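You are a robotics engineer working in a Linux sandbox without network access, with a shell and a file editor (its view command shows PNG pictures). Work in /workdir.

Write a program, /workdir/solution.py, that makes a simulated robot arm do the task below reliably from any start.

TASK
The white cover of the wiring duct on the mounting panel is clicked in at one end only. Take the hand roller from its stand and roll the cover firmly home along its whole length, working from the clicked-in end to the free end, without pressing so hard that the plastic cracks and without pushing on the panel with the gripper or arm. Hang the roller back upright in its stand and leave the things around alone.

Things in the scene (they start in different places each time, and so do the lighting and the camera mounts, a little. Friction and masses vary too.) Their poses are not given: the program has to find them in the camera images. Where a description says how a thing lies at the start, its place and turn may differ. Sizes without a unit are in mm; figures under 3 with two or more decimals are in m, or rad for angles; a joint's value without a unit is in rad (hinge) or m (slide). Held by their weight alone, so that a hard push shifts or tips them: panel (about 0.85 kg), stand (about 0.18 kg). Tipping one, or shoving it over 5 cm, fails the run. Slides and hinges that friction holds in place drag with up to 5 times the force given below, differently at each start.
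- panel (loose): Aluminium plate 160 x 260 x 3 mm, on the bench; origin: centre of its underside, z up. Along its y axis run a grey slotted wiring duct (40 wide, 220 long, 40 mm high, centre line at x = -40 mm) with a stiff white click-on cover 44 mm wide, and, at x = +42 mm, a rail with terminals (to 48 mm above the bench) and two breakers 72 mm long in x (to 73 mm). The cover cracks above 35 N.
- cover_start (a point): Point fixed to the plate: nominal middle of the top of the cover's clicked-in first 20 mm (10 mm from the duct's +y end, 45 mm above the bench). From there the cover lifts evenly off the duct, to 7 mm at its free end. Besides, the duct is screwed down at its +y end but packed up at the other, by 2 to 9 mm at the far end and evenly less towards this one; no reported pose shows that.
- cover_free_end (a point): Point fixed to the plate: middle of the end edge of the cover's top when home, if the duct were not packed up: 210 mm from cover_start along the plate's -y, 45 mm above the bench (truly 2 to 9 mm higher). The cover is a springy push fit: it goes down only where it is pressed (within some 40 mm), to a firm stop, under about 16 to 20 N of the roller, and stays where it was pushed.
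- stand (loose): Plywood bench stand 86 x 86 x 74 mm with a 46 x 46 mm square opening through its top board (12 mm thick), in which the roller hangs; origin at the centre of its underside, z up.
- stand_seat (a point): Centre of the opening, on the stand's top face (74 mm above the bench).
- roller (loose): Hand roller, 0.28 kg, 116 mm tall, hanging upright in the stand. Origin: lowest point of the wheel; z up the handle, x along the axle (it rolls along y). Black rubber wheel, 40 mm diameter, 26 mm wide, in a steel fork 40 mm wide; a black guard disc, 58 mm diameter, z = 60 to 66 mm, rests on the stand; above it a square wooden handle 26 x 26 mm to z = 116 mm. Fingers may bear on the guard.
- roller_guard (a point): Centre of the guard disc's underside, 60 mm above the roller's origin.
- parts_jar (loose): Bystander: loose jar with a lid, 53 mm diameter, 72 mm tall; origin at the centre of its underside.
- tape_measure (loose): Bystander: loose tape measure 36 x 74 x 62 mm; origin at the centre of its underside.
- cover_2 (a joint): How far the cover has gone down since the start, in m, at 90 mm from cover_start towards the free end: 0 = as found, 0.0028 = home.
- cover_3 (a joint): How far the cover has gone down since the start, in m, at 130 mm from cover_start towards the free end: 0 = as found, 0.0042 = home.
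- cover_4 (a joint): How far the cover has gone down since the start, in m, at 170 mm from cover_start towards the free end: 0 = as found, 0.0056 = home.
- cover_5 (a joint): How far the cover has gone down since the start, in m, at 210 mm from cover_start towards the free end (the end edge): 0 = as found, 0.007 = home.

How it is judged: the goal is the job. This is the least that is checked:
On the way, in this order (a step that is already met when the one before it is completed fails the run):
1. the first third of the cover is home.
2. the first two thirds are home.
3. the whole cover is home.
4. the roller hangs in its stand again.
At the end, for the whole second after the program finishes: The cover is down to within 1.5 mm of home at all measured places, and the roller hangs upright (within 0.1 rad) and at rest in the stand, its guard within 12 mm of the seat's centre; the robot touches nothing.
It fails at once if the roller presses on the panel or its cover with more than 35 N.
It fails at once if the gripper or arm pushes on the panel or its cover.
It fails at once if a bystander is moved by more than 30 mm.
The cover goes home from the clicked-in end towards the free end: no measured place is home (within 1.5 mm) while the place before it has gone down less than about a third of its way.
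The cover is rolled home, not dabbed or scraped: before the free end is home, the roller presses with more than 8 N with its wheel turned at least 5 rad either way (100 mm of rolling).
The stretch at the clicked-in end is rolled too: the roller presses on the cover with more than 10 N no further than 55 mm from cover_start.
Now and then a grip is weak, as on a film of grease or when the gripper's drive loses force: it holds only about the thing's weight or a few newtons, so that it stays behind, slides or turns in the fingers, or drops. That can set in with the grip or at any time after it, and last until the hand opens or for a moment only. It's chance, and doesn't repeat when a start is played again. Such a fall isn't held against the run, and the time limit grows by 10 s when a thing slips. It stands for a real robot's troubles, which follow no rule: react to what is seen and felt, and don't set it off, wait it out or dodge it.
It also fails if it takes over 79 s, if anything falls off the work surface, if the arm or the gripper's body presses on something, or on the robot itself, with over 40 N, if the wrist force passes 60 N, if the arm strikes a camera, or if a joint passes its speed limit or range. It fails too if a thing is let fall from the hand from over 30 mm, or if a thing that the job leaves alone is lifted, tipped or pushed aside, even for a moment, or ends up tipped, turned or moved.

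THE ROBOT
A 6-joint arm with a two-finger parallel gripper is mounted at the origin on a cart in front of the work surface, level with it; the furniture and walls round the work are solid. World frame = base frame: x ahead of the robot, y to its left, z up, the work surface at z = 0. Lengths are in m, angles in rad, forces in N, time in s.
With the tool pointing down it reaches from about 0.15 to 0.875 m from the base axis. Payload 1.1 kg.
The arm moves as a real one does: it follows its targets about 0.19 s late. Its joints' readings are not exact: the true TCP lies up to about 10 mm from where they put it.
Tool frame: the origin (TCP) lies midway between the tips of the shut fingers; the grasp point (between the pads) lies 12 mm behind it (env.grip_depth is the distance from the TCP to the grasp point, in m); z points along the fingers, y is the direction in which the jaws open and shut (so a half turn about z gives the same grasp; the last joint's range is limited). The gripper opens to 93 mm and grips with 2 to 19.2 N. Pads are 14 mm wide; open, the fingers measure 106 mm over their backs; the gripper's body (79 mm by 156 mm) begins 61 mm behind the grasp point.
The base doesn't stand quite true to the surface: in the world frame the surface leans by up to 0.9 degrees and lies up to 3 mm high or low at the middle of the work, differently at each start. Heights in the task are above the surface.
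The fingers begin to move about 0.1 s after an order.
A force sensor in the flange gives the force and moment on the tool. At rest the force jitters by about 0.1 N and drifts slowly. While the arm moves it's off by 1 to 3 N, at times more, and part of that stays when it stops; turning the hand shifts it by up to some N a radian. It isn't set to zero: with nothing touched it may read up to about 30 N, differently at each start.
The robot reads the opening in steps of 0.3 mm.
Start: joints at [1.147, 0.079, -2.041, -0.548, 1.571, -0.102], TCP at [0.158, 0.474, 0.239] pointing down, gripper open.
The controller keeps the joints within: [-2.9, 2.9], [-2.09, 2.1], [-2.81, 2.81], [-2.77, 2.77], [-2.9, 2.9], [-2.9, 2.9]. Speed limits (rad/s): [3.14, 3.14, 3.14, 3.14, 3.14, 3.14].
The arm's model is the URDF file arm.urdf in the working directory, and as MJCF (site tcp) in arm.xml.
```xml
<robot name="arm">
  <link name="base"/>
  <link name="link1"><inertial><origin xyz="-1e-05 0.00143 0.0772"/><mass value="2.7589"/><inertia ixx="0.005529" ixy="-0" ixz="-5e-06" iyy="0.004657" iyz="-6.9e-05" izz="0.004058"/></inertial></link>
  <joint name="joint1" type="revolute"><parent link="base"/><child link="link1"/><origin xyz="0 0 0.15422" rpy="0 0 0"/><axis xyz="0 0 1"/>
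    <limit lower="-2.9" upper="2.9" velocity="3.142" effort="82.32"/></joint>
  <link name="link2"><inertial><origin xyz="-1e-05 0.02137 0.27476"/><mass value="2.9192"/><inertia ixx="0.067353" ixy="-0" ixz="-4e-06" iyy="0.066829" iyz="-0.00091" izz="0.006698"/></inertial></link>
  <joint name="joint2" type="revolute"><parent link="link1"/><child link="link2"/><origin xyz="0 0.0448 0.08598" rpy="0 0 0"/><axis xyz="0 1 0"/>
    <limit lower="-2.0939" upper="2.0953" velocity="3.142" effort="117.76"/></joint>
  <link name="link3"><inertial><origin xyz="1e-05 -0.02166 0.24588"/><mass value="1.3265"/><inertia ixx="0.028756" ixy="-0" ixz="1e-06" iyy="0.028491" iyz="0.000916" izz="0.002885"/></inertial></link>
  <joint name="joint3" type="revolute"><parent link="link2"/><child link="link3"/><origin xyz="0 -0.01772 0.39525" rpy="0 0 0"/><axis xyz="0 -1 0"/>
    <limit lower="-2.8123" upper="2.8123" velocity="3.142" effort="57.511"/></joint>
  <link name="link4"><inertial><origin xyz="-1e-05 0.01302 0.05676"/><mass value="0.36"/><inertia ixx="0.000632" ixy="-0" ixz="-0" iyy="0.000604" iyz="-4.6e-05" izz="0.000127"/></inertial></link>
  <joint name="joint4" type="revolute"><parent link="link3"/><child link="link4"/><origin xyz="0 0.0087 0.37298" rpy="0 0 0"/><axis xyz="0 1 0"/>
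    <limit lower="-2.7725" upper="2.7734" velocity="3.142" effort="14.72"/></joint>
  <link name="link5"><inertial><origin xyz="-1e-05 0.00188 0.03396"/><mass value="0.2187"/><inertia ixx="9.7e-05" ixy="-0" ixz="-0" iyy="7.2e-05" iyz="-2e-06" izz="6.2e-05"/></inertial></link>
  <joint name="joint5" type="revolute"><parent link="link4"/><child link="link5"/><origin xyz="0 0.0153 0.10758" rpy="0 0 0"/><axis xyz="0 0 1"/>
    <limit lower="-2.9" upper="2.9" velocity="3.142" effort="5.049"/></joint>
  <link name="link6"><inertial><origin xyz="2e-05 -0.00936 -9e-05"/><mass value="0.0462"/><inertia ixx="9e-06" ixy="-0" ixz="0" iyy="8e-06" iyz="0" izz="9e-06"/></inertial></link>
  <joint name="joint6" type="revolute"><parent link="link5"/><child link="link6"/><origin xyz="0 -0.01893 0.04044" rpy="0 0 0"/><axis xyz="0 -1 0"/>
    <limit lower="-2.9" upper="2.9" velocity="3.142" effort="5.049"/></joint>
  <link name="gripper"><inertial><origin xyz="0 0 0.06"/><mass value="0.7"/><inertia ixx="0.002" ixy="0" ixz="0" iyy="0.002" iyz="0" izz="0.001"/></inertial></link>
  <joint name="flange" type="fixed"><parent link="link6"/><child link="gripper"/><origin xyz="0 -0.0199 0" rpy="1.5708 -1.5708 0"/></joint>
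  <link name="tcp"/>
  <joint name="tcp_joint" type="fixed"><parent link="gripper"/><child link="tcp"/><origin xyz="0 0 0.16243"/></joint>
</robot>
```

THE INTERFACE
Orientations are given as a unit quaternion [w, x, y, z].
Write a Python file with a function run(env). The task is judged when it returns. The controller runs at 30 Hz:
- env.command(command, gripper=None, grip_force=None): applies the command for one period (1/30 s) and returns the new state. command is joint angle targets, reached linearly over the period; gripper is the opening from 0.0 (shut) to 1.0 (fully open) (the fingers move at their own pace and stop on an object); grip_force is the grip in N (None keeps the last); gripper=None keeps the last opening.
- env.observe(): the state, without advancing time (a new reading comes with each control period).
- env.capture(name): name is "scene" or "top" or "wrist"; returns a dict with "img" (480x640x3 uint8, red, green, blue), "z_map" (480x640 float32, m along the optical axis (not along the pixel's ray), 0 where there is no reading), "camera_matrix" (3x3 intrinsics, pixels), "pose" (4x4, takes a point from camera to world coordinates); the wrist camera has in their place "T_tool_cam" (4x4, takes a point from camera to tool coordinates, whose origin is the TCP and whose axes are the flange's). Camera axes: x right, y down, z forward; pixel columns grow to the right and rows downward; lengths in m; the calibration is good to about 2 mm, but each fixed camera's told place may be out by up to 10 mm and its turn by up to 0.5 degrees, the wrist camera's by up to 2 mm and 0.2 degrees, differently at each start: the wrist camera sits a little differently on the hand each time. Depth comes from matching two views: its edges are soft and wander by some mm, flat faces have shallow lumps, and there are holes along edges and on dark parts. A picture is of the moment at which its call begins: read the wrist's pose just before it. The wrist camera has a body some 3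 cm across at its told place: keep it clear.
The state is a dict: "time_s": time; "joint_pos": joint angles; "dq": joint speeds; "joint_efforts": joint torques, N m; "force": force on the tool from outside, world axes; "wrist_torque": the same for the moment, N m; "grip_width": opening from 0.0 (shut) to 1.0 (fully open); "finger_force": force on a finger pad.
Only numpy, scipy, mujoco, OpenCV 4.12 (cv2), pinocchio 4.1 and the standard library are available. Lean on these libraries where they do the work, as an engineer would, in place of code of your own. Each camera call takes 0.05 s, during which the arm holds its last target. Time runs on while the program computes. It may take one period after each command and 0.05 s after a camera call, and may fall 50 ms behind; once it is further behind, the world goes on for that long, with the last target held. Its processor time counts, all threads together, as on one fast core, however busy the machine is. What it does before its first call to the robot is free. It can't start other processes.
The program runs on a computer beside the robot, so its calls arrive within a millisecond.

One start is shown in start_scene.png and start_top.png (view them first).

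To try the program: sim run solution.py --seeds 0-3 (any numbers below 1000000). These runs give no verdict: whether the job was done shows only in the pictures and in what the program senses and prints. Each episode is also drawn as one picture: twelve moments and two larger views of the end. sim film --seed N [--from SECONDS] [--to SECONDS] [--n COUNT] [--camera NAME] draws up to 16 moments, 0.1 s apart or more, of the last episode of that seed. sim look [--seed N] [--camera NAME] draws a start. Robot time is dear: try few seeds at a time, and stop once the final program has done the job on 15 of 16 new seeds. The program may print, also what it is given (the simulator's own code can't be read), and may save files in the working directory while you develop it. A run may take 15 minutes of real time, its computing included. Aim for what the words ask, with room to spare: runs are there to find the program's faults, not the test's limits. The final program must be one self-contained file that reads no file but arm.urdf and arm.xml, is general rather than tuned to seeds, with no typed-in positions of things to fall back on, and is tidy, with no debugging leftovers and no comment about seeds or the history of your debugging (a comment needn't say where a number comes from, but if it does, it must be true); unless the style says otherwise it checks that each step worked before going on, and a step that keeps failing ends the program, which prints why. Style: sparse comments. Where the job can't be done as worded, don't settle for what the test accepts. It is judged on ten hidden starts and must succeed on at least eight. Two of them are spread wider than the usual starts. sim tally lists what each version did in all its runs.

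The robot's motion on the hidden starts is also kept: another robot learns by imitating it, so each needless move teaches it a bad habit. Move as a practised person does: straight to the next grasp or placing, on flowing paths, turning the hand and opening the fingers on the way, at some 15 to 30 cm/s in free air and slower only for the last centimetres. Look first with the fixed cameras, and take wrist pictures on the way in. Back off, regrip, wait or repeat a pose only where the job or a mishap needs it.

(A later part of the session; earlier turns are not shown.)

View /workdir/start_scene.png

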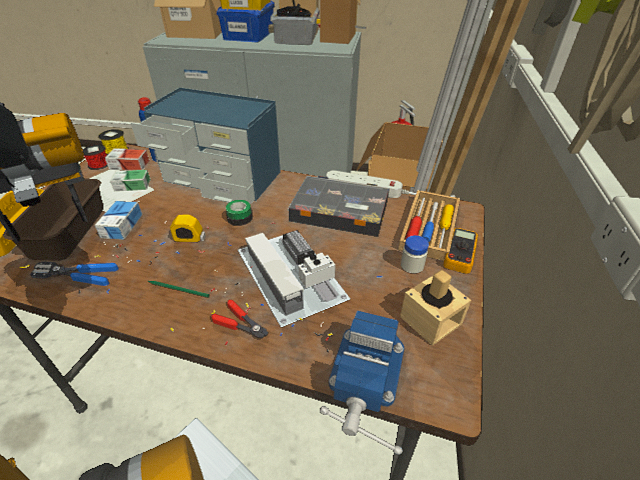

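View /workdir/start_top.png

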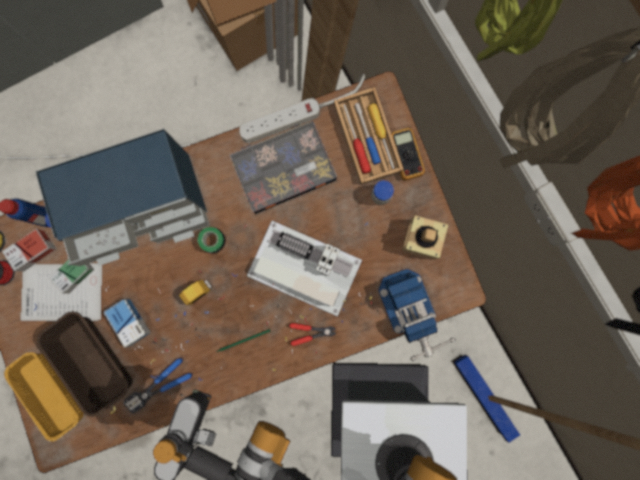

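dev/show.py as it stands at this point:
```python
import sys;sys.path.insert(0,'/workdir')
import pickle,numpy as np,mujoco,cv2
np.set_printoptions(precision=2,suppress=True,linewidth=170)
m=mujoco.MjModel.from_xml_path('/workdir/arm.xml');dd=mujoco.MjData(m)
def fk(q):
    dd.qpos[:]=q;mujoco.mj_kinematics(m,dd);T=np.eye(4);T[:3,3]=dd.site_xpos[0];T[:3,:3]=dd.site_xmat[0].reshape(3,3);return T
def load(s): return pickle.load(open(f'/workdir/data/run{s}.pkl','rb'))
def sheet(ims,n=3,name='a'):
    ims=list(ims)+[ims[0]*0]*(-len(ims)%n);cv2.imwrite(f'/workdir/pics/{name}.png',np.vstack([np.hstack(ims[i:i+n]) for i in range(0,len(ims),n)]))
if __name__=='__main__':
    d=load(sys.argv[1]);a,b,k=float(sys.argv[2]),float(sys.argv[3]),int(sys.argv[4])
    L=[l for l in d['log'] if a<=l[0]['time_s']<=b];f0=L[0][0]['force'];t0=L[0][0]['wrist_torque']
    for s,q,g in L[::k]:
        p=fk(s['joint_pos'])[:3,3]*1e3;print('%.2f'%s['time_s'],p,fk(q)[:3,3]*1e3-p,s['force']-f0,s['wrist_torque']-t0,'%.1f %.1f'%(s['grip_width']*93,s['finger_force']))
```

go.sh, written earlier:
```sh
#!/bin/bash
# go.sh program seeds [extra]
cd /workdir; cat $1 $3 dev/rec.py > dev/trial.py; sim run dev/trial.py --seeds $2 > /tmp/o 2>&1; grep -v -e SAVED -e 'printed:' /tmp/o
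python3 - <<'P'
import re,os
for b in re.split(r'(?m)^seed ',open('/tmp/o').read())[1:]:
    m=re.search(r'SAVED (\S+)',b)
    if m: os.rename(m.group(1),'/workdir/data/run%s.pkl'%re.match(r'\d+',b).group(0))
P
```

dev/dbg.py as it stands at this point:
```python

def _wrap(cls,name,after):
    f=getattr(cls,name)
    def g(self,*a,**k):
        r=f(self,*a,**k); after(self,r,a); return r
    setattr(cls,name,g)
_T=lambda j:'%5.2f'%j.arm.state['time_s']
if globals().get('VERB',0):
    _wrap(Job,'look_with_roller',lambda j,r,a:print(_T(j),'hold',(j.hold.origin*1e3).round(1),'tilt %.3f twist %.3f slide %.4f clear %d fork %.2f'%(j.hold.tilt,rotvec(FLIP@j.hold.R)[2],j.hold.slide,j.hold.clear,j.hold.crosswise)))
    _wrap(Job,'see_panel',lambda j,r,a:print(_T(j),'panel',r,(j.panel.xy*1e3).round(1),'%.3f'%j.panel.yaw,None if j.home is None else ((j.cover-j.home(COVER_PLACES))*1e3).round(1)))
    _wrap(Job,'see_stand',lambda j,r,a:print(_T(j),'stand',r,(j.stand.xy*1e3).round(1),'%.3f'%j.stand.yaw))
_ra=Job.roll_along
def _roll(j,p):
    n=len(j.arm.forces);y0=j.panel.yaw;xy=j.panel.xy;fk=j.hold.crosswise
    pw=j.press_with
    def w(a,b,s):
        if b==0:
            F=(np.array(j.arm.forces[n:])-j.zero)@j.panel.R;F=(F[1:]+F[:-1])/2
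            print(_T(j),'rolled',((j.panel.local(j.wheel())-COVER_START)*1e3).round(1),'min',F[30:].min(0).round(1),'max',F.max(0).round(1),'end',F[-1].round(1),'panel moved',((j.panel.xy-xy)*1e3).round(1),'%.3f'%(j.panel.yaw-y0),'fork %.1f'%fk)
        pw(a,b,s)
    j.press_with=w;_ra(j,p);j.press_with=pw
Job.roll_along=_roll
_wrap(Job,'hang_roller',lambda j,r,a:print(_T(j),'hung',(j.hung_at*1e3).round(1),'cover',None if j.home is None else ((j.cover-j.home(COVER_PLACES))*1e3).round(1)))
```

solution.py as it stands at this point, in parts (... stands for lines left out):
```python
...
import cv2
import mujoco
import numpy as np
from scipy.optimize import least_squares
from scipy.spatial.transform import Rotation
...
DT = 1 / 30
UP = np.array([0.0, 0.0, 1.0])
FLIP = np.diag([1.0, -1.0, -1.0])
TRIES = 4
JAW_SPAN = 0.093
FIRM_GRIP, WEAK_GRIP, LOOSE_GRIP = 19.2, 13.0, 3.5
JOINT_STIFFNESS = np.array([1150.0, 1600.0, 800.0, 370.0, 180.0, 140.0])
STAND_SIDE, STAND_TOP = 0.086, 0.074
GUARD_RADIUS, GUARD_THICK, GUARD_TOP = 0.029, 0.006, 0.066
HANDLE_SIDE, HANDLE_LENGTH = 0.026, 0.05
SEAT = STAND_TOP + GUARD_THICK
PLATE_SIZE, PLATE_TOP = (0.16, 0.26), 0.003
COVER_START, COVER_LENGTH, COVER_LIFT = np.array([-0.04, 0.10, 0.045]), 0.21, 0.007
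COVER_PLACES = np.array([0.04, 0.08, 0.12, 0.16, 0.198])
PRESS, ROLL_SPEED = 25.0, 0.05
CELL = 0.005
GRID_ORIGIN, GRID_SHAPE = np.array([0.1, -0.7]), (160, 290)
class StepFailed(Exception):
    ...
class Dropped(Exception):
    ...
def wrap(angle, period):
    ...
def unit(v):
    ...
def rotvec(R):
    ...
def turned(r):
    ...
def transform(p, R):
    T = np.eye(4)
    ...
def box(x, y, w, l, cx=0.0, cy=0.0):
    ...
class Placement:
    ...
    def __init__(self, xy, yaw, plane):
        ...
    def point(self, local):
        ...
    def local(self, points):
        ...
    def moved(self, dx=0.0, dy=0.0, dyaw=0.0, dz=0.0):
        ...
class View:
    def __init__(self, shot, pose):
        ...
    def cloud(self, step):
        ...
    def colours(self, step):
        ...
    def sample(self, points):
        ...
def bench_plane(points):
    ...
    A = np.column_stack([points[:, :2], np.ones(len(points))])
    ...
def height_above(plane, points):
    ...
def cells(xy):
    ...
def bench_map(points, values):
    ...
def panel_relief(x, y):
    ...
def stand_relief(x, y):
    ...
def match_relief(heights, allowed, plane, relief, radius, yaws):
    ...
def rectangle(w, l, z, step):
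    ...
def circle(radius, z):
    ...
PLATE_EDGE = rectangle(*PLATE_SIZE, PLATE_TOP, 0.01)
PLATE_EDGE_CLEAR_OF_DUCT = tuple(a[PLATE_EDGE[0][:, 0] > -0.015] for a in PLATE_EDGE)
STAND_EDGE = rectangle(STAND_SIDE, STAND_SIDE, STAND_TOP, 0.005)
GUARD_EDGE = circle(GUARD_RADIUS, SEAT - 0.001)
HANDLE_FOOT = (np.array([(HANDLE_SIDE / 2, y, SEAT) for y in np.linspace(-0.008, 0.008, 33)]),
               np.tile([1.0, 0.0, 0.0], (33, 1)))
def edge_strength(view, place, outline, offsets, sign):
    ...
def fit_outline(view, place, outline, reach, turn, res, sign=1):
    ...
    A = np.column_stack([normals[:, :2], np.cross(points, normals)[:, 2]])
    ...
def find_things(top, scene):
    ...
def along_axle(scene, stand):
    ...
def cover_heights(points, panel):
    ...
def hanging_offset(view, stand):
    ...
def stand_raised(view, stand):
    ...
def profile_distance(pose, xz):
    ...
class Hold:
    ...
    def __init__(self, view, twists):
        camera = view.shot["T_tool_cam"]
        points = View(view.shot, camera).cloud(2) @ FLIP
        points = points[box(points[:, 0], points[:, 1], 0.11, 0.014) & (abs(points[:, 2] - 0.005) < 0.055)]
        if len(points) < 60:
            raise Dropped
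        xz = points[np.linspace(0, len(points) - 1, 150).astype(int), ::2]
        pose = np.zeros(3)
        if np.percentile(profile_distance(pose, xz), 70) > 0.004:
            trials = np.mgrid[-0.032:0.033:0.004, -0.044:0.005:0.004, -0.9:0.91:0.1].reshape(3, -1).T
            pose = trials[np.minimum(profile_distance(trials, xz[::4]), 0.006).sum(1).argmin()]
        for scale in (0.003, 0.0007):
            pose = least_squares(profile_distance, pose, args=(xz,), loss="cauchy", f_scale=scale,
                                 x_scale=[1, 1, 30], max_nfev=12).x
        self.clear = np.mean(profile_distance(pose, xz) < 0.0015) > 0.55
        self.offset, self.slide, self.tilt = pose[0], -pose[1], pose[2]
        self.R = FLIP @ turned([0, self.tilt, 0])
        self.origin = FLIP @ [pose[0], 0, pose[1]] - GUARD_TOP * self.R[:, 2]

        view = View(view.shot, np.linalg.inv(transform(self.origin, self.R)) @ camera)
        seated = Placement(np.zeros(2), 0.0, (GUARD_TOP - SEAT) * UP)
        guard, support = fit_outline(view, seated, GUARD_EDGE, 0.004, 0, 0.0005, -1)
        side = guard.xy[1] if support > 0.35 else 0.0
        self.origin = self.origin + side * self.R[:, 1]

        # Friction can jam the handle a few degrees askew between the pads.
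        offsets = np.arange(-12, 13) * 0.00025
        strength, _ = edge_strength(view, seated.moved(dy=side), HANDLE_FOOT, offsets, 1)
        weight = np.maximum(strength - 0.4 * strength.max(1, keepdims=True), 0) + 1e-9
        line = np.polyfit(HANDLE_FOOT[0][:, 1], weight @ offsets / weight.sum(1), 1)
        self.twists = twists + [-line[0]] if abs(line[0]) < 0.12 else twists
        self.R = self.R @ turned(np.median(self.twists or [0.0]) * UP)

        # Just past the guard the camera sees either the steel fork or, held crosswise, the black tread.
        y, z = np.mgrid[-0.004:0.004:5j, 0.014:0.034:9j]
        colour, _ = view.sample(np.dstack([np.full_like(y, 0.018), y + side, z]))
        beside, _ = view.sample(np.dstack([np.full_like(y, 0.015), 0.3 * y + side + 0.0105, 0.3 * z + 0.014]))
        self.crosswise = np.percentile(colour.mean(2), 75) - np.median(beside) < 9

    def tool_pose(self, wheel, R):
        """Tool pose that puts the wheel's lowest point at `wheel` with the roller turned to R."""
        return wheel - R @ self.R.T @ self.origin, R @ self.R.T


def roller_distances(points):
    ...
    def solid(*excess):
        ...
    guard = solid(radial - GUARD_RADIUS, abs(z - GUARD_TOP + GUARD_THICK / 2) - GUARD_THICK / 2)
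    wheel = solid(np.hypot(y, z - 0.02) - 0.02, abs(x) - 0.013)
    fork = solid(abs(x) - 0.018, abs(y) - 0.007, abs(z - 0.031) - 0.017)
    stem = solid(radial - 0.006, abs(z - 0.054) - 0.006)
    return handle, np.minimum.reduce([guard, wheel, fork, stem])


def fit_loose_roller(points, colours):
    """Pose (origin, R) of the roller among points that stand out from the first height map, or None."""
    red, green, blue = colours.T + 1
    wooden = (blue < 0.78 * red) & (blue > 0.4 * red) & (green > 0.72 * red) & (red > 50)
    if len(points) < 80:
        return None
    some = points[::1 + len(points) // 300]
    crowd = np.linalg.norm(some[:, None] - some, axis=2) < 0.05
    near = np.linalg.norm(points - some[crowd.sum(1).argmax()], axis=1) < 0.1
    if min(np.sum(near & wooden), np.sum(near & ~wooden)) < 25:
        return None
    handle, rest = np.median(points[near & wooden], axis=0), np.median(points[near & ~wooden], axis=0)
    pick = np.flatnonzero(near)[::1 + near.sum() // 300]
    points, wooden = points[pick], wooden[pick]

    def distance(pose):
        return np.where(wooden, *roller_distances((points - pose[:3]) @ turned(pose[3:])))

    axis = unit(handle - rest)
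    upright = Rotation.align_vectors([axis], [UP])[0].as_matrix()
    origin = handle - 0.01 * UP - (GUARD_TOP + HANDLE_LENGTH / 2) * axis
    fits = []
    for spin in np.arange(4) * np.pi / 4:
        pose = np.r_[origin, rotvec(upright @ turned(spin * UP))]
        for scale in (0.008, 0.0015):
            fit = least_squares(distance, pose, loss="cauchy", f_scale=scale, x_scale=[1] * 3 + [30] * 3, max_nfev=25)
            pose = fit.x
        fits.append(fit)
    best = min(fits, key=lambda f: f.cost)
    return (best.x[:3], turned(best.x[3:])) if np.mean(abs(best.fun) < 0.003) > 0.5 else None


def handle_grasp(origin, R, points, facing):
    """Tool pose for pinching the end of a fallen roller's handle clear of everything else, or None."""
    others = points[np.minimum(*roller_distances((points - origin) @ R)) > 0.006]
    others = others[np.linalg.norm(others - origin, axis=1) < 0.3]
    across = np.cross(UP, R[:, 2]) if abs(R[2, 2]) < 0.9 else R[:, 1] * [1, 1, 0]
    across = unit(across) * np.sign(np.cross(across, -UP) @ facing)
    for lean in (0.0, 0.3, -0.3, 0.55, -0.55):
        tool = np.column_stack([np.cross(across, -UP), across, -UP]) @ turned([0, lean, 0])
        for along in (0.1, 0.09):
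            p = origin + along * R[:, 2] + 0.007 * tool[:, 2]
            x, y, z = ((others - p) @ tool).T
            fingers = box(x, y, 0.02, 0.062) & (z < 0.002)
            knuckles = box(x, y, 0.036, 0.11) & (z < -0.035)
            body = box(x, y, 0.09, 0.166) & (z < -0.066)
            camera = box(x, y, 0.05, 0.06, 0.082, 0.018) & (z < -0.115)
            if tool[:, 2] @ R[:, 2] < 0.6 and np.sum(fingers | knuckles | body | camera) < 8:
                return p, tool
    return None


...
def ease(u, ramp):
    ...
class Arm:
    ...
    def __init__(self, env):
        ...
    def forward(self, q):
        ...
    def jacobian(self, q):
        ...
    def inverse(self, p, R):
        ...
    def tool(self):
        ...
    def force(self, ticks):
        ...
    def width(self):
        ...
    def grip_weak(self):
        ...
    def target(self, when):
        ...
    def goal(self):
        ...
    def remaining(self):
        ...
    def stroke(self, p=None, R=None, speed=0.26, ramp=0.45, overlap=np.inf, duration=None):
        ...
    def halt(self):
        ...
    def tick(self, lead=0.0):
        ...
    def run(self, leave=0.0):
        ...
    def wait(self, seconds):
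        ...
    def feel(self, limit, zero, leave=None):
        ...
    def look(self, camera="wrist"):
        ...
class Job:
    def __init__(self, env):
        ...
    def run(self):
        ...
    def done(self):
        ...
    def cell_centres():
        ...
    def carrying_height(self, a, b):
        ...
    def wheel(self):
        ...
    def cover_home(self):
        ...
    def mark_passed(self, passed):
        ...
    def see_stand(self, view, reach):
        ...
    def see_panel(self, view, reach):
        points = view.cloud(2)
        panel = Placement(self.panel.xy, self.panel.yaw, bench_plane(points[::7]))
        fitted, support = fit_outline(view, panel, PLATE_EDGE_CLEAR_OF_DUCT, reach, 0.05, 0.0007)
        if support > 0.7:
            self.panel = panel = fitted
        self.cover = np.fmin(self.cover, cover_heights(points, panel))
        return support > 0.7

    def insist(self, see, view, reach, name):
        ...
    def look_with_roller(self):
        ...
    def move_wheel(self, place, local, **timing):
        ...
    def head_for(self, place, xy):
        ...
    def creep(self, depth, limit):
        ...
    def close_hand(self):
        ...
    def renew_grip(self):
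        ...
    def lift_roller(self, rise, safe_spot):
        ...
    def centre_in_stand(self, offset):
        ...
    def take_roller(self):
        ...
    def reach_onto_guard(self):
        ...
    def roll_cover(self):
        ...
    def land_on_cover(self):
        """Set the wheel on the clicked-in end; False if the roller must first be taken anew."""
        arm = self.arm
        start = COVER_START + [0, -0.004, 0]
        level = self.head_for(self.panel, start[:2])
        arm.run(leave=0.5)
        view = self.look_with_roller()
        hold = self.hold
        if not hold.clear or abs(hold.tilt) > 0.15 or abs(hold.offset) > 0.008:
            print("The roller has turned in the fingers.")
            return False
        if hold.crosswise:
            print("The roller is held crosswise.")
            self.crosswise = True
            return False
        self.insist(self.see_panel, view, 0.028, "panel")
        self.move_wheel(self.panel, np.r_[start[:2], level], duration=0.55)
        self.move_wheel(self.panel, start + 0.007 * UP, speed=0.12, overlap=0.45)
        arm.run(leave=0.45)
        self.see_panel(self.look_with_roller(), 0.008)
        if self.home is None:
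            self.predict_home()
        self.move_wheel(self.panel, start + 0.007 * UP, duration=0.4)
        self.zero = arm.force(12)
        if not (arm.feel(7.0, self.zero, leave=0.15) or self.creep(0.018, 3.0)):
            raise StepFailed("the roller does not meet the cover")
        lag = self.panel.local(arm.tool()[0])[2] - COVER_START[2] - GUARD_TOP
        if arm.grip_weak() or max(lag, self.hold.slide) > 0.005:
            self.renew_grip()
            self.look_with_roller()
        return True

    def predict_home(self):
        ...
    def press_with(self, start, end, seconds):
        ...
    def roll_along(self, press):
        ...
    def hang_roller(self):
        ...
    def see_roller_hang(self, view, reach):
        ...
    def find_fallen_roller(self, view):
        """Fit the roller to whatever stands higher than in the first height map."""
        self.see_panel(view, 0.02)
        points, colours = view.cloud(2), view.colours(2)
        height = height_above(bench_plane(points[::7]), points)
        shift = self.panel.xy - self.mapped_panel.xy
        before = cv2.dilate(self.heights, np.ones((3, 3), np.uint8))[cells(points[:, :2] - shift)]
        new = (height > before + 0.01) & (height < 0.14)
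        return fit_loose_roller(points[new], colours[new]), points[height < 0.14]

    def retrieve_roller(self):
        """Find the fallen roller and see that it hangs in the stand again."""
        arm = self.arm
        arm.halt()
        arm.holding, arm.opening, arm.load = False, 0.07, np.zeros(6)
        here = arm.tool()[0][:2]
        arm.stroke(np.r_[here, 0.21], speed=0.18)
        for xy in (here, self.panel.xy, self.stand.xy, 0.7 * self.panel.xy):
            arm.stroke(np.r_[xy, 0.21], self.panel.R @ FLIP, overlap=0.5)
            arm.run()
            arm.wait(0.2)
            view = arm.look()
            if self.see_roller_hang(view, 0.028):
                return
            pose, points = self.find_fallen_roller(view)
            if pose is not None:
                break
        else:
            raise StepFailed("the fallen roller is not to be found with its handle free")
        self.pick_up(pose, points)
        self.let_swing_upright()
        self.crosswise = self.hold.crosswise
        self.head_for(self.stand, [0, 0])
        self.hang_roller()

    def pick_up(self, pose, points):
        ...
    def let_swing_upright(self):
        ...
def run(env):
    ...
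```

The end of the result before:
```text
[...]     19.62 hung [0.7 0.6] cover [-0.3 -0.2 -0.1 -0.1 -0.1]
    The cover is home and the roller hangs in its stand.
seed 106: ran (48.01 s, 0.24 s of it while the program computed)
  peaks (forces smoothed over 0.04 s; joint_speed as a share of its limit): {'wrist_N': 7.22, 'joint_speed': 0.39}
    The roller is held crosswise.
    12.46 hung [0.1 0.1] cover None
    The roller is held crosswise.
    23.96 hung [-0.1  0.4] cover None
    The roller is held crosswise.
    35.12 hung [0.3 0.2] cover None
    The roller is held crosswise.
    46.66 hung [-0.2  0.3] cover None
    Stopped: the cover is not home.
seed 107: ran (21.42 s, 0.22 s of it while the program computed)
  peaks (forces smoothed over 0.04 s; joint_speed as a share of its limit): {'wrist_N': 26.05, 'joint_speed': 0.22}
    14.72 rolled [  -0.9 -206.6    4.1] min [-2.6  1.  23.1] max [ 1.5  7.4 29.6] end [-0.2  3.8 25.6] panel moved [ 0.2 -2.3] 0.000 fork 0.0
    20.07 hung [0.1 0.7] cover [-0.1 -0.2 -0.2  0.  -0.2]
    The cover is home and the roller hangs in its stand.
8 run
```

```bash
cd /workdir/dev; python3 -c "
from show import *
S=load(106)['shots']
ims=[(s['time_s'],c['img']) for n,s,c in S[4:] if abs(s['grip_width']*93-26)<2][:6]
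print([t for t,_ in ims])
sheet([cv2.resize(i[200:350,190:390,::-1],(640,480),interpolation=2) for t,i in ims])"
```

View /workdir/pics/a.png

```text
[5.575, 7.0917, 9.5083, 16.7417, 18.425, 21.0083]
```

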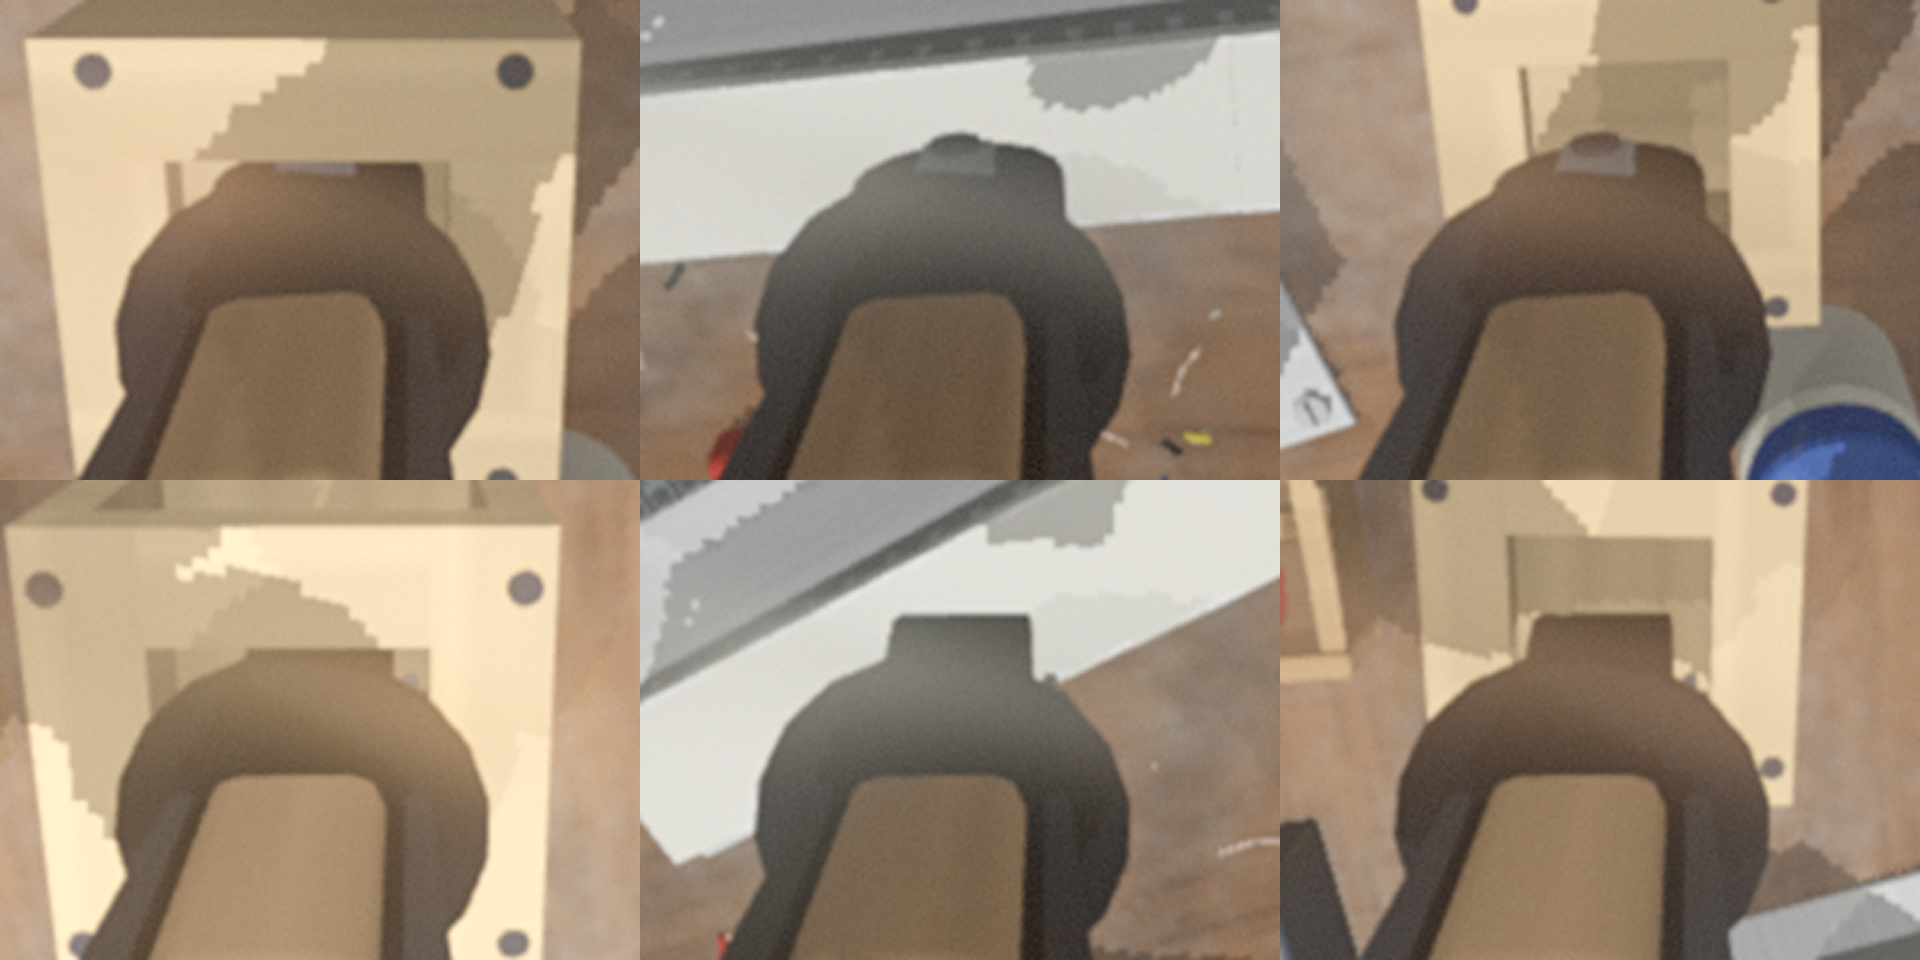

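```bash
cd /workdir/dev; cat > v13.py <<'E'
from show import *
from solution import *
for k in (106,3,4,6,9,0,1,2,5,7,8,16,31,34,38,40,100,101,102,103,104,105,107):
    o=[]
    for n,s,c in load(k)['shots'][4:]:
        if n!='wrist' or abs(s['grip_width']*93-26)>2: continue
        h=Hold(View(c,None),[]);v=View(c,np.linalg.inv(transform(h.origin,h.R))@c['T_tool_cam'])
        P=v.cloud(1);x,y,z=P.T;m=box(x,y,.024,.044,.014)&(z>.006)&(z<.04);P=P[m]
        if len(P)<30: o.append('--');continue
        a=np.minimum(abs(roller_distances(P)[1]),.004).mean();b=np.minimum(abs(roller_distances(P[:,[1,0,2]])[1]),.004).mean()
        o.append('%d:%.1f/%.1f/w%.0f'%(len(P),a*1e3,b*1e3,np.ptp(np.percentile(P[:,1],[3,97]))*1e3))
    print(k,*o[:7])
E
python3 v13.py
```

```text
106 428:1.8/2.8/w40 604:0.9/2.1/w33 583:0.8/2.1/w36 170:2.4/2.8/w39 550:2.0/0.9/w26 526:2.1/1.0/w27 464:1.6/2.8/w39
3 464:2.0/0.8/w24
4 450:1.7/1.0/w25
6 53:3.0/3.0/w39 462:1.8/1.0/w27
9 74:2.5/2.9/w42 493:1.8/0.9/w24
0 438:0.9/1.9/w34 536:1.3/2.0/w35 716:0.8/2.0/w34 755:0.7/2.1/w35
1 482:1.2/1.9/w36 511:1.2/1.9/w35 578:1.5/2.0/w39 611:2.1/2.5/w39 346:1.0/2.0/w34 348:1.3/2.1/w37
2 461:0.8/2.2/w35 472:1.1/2.0/w36 570:1.1/2.2/w38 690:1.2/2.3/w39 475:0.8/2.0/w33 545:0.9/2.1/w35
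5 463:0.9/2.1/w34 511:1.0/2.0/w35 622:1.0/2.1/w39 648:1.1/2.1/w39 509:1.0/2.1/w34 487:0.9/1.9/w36
7 247:1.7/2.8/w40 493:1.0/2.0/w36 467:1.0/2.0/w35 625:1.0/2.2/w38 678:1.3/2.2/w39 597:1.3/2.2/w40 491:1.1/2.0/w36
8 506:0.9/2.3/w35 524:0.9/2.2/w36 644:1.1/2.0/w39 674:1.3/2.5/w39 496:1.0/2.2/w36 514:1.0/2.1/w36
16 224:2.1/3.0/w39 605:0.9/2.1/w35 587:1.1/2.1/w34 693:0.9/2.2/w37 870:1.4/2.4/w38 795:1.4/2.4/w40 601:0.8/2.0/w36
31 201:2.0/2.9/w41 477:0.9/2.3/w35 481:1.0/2.2/w36 667:0.9/2.1/w38 692:1.2/2.1/w38 670:1.3/2.2/w39 534:1.1/2.0/w37
34 116:1.8/2.8/w39 511:1.0/2.1/w36 472:0.9/2.0/w34 586:1.0/2.1/w38 773:1.4/2.4/w38 670:1.2/2.4/w38 497:1.0/1.9/w36
38 364:1.9/3.0/w39 518:1.0/2.2/w36 542:1.0/2.1/w36 676:1.5/2.1/w37 724:1.6/2.2/w38 697:1.2/2.3/w39 585:1.1/2.1/w37
40 195:2.1/2.9/w41 490:1.0/2.2/w35 464:1.0/2.1/w34 627:1.1/2.1/w38 656:1.2/2.2/w39 656:1.2/2.3/w39 460:0.9/2.2/w35
100 412:2.0/3.0/w40 555:1.0/2.1/w35 548:0.9/2.2/w35 709:1.0/2.2/w38 740:1.2/2.2/w39 761:1.4/2.2/w39 560:1.0/2.1/w36
101 366:1.9/3.0/w40 498:1.0/2.2/w36 477:0.9/2.0/w34 581:1.6/2.1/w39 678:1.2/2.2/w38 631:1.2/2.1/w38 533:0.9/2.1/w36
102 444:1.7/2.8/w38 465:1.4/1.9/w34 509:1.3/1.9/w34 589:1.4/1.9/w37 648:1.7/2.1/w38 654:1.4/2.1/w38 498:1.3/1.8/w34
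103 438:2.0/3.0/w42 487:1.0/2.2/w36 541:0.9/2.1/w36 612:1.1/2.1/w38 644:1.5/2.2/w38 678:1.1/2.2/w39 530:1.0/2.1/w37
104 448:1.5/2.8/w37 575:1.0/2.0/w34 603:0.8/2.0/w34 722:1.0/2.1/w37 739:1.2/2.0/w35 735:1.0/2.1/w37 635:0.9/2.2/w35
105 332:2.3/3.2/w37 506:1.0/2.0/w34 492:0.8/2.1/w35 582:1.3/2.1/w39 733:2.0/2.3/w39 631:1.6/2.1/w40 512:1.2/1.9/w35
107 380:1.9/3.1/w41 536:1.0/2.0/w36 491:0.9/1.8/w34 649:1.1/2.0/w39 673:1.2/2.2/w39 679:1.2/2.3/w41 552:1.0/2.0/w37
```

```bash
cd /workdir; python3 - <<'E'
s=open('solution.py').read()
def rep(a,b):
    global s
    assert s.count(a)==1,(s.count(a),a); s=s.replace(a,b)
def between(a,b,new):
    global s
    i=s.index(a);j=s.index(b,i);s=s[:i]+new+s[j:]
between("        # Just past the guard","    def tool_pose",'''    def crosswise(self):
        """Whether the bit of wheel seen past the guard fits better with the axle along the jaws."""
        points = View(self.shot, np.linalg.inv(transform(self.origin, self.R)) @ self.shot["T_tool_cam"]).cloud(1)
        x, y, z = points.T
        points = points[box(x, y, 0.024, 0.044, 0.014) & (z > 0.006) & (z < 0.04)]
        straight, across = (np.minimum(abs(roller_distances(p)[1]), 0.004).sum() for p in (points, points[:, [1, 0, 2]]))
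        return len(points) > 100 and straight > 1.3 * across

''')
rep('''        camera = view.shot["T_tool_cam"]
''','''        self.shot, camera = view.shot, view.shot["T_tool_cam"]
''')
rep("if hold.crosswise:","if hold.crosswise():")
rep('''        self.crosswise = self.hold.crosswise
''','''        self.crosswise = self.hold.crosswise()
''')
between("def fit_loose_roller","def handle_grasp",'''def fit_loose_roller(points):
    """Pose (origin, R) of the roller in the densest clump of points, or None."""
    if len(points) < 80:
        return None
    some = points[::1 + len(points) // 300]
    crowd = np.linalg.norm(some[:, None] - some, axis=2) < 0.05
    points = points[np.linalg.norm(points - some[crowd.sum(1).argmax()], axis=1) < 0.1]
    points = points[::1 + len(points) // 300]
    middle = points.mean(0)
    length = np.linalg.svd(points - middle, full_matrices=False)[2][0]

    def distances(pose):
        return roller_distances((points - pose[:3]) @ turned(pose[3:]))

    fits = []
    for axis in (length, -length):
        upright = Rotation.align_vectors([axis], [UP])[0].as_matrix()
        for spin in np.arange(4) * np.pi / 4:
            pose = np.r_[middle - 0.01 * UP - 0.055 * axis, rotvec(upright @ turned(spin * UP))]
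            for scale in (0.008, 0.0015):
                fit = least_squares(lambda p: np.minimum(*distances(p)), pose, loss="cauchy", f_scale=scale,
                                    x_scale=[1] * 3 + [30] * 3, max_nfev=25)
                pose = fit.x
            fits.append(fit)
    best = min(fits, key=lambda f: f.cost).x
    on_handle, on_rest = (np.mean(abs(d) < 0.003) for d in distances(best))
    return (best[:3], turned(best[3:])) if on_handle > 0.06 and on_handle + on_rest > 0.55 else None


''')
rep("        points, colours = view.cloud(2), view.colours(2)\n","        points = view.cloud(2)\n")
rep("fit_loose_roller(points[new], colours[new])","fit_loose_roller(points[new])")
open('solution.py','w').write(s)
E
sed -i 's/j.hold.crosswise/j.hold.crosswise()/g' dev/dbg.py
cat >> dev/dbg.py <<'E'
_fl=fit_loose_roller
def fit_loose_roller(p):
    r=_fl(p);print('  loose',len(p),None if r is None else (r[0].round(3),r[1][:,2].round(2),r[1][:,0].round(2),np.mean(abs(np.minimum(*roller_distances((p-r[0])@r[1])))<.003).round(2)));return r
E
dev/go.sh solution.py 106 "dev/dbg.py"
i=0; for dl in 1.1 1.7 2.2 3.0 11.5 12.4; do i=$((i+1)); echo "MODE='drop';DELAY=$dl;LAST=0.3" > dev/m.py; dev/go.sh solution.py $((109+i)) "dev/dbg.py dev/m.py dev/inj.py"; done
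```

```text
seed 106: ran (21.31 s, 0.17 s of it while the program computed)
  peaks (forces smoothed over 0.04 s; joint_speed as a share of its limit): {'wrist_N': 24.83, 'joint_speed': 0.19}
    14.71 rolled [   1.7 -208.1    7.1] min [-0.3 -1.  21.2] max [ 3.1  7.5 26.9] end [ 1.5 -1.  23.7] panel moved [ 1.5 -3.8] -0.000 fork 0.0
    19.96 hung [0.2 0.3] cover [-0.2 -0.3 -0.2 -0.  -0.2]
    The cover is home and the roller hangs in its stand.
seed 106 drawn, picture: /workdir/pics/film_95_106.png
1 run
seed 110: ran (27.77 s, 0.2 s of it while the program computed)
  peaks (forces smoothed over 0.04 s; joint_speed as a share of its limit): {'wrist_N': 24.92, 'joint_speed': 0.25}
    INJECT drop 5.95
    The roller slipped out of the hand.
    21.17 rolled [   0.5 -207.4    1.5] min [-1.8  0.1 20.5] max [ 2.5  7.6 27.5] end [ 0.3  0.3 24. ] panel moved [ 1.5 -4.5] 0.000 fork 0.0
    26.42 hung [-0.2  0.9] cover [-0.3 -0.2 -0.2 -0.   0.1]
    The cover is home and the roller hangs in its stand.
seed 110 drawn, picture: /workdir/pics/film_96_110.png
1 run
seed 111: ran (9.95 s, 0.38 s of it while the program computed)
  peaks (forces smoothed over 0.04 s; joint_speed as a share of its limit): {'wrist_N': 6.48, 'joint_speed': 0.2}
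    INJECT drop 6.3083
    The roller slipped out of the hand.
      loose 1833 (array([0.517, 0.133, 0.053]), array([-0.22,  0.95, -0.24]), array([0.97, 0.22, 0.  ]), np.float64(0.51))
    Stopped: the fingers cannot get at the fallen roller's handle.
seed 111 drawn, picture: /workdir/pics/film_97_111.png
1 run
seed 112: ran (4.6 s, 0.23 s of it while the program computed)
  peaks (forces smoothed over 0.04 s; joint_speed as a share of its limit): {'wrist_N': 0.6, 'joint_speed': 0.2}
    Stopped: the wrist camera does not find the stand.
seed 112 drawn, picture: /workdir/pics/film_98_112.png
1 run
seed 113: ran (23.85 s, 0.2 s of it while the program computed)
  peaks (forces smoothed over 0.04 s; joint_speed as a share of its limit): {'wrist_N': 27.61, 'joint_speed': 0.2}
    INJECT drop 7.8
    Weak grip: gripping again.
    16.95 rolled [   0.5 -208.2    4.1] min [-1.6 -0.4 22.4] max [ 4.4  6.3 28.4] end [-0.8 -0.3 25.8] panel moved [ 0.8 -2.6] 0.000 fork 0.0
    22.50 hung [ 0.2 -0.4] cover [-0.3 -0.3 -0.1 -0.  -0.2]
    The cover is home and the roller hangs in its stand.
seed 113 drawn, picture: /workdir/pics/film_99_113.png
1 run
seed 114: ran (19.6 s, 0.45 s of it while the program computed)
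  peaks (forces smoothed over 0.04 s; joint_speed as a share of its limit): {'wrist_N': 26.22, 'joint_speed': 0.25}
    14.44 rolled [   0.4 -206.5    5.7] min [-1.6  1.2 21.7] max [ 2.5  7.4 29.4] end [ 0.   1.9 25.6] panel moved [ 0.4 -2.2] 0.002 fork 0.0
    INJECT drop 15.9583
    The roller slipped out of the hand.
      loose 1714 (array([0.531, 0.07 , 0.044]), array([-0.46,  0.87, -0.18]), array([ 0.49,  0.08, -0.87]), np.float64(0.45))
    Stopped: the fingers cannot get at the fallen roller's handle.
seed 114 drawn, picture: /workdir/pics/film_100_114.png
1 run
seed 115: ran (36.88 s, 0.6 s of it while the program computed)
  peaks (forces smoothed over 0.04 s; joint_speed as a share of its limit): {'wrist_N': 26.24, 'joint_speed': 0.44}
    Weak grip: gripping again.
    16.30 rolled [  -0.5 -207.5    1.2] min [-1.8  0.8 22.4] max [ 4.8  7.5 29.7] end [-0.5  2.4 25.3] panel moved [ 0.6 -2.6] 0.001 fork 0.0
    INJECT drop 16.9333
    The roller slipped out of the hand.
      loose 1495 (array([0.453, 0.102, 0.005]), array([-0.05,  0.36,  0.93]), array([-1.  , -0.02, -0.05]), np.float64(0.53))
      loose 1434 (array([0.451, 0.1  , 0.007]), array([-0.03,  0.37,  0.93]), array([-0.04,  0.93, -0.37]), np.float64(0.52))
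    35.53 hung [0.7 0.4] cover [-0.4 -0.3 -0.2  0.2  0.1]
    The cover is home and the roller hangs in its stand.
seed 115 drawn, picture: /workdir/pics/film_101_115.png
1 run
```

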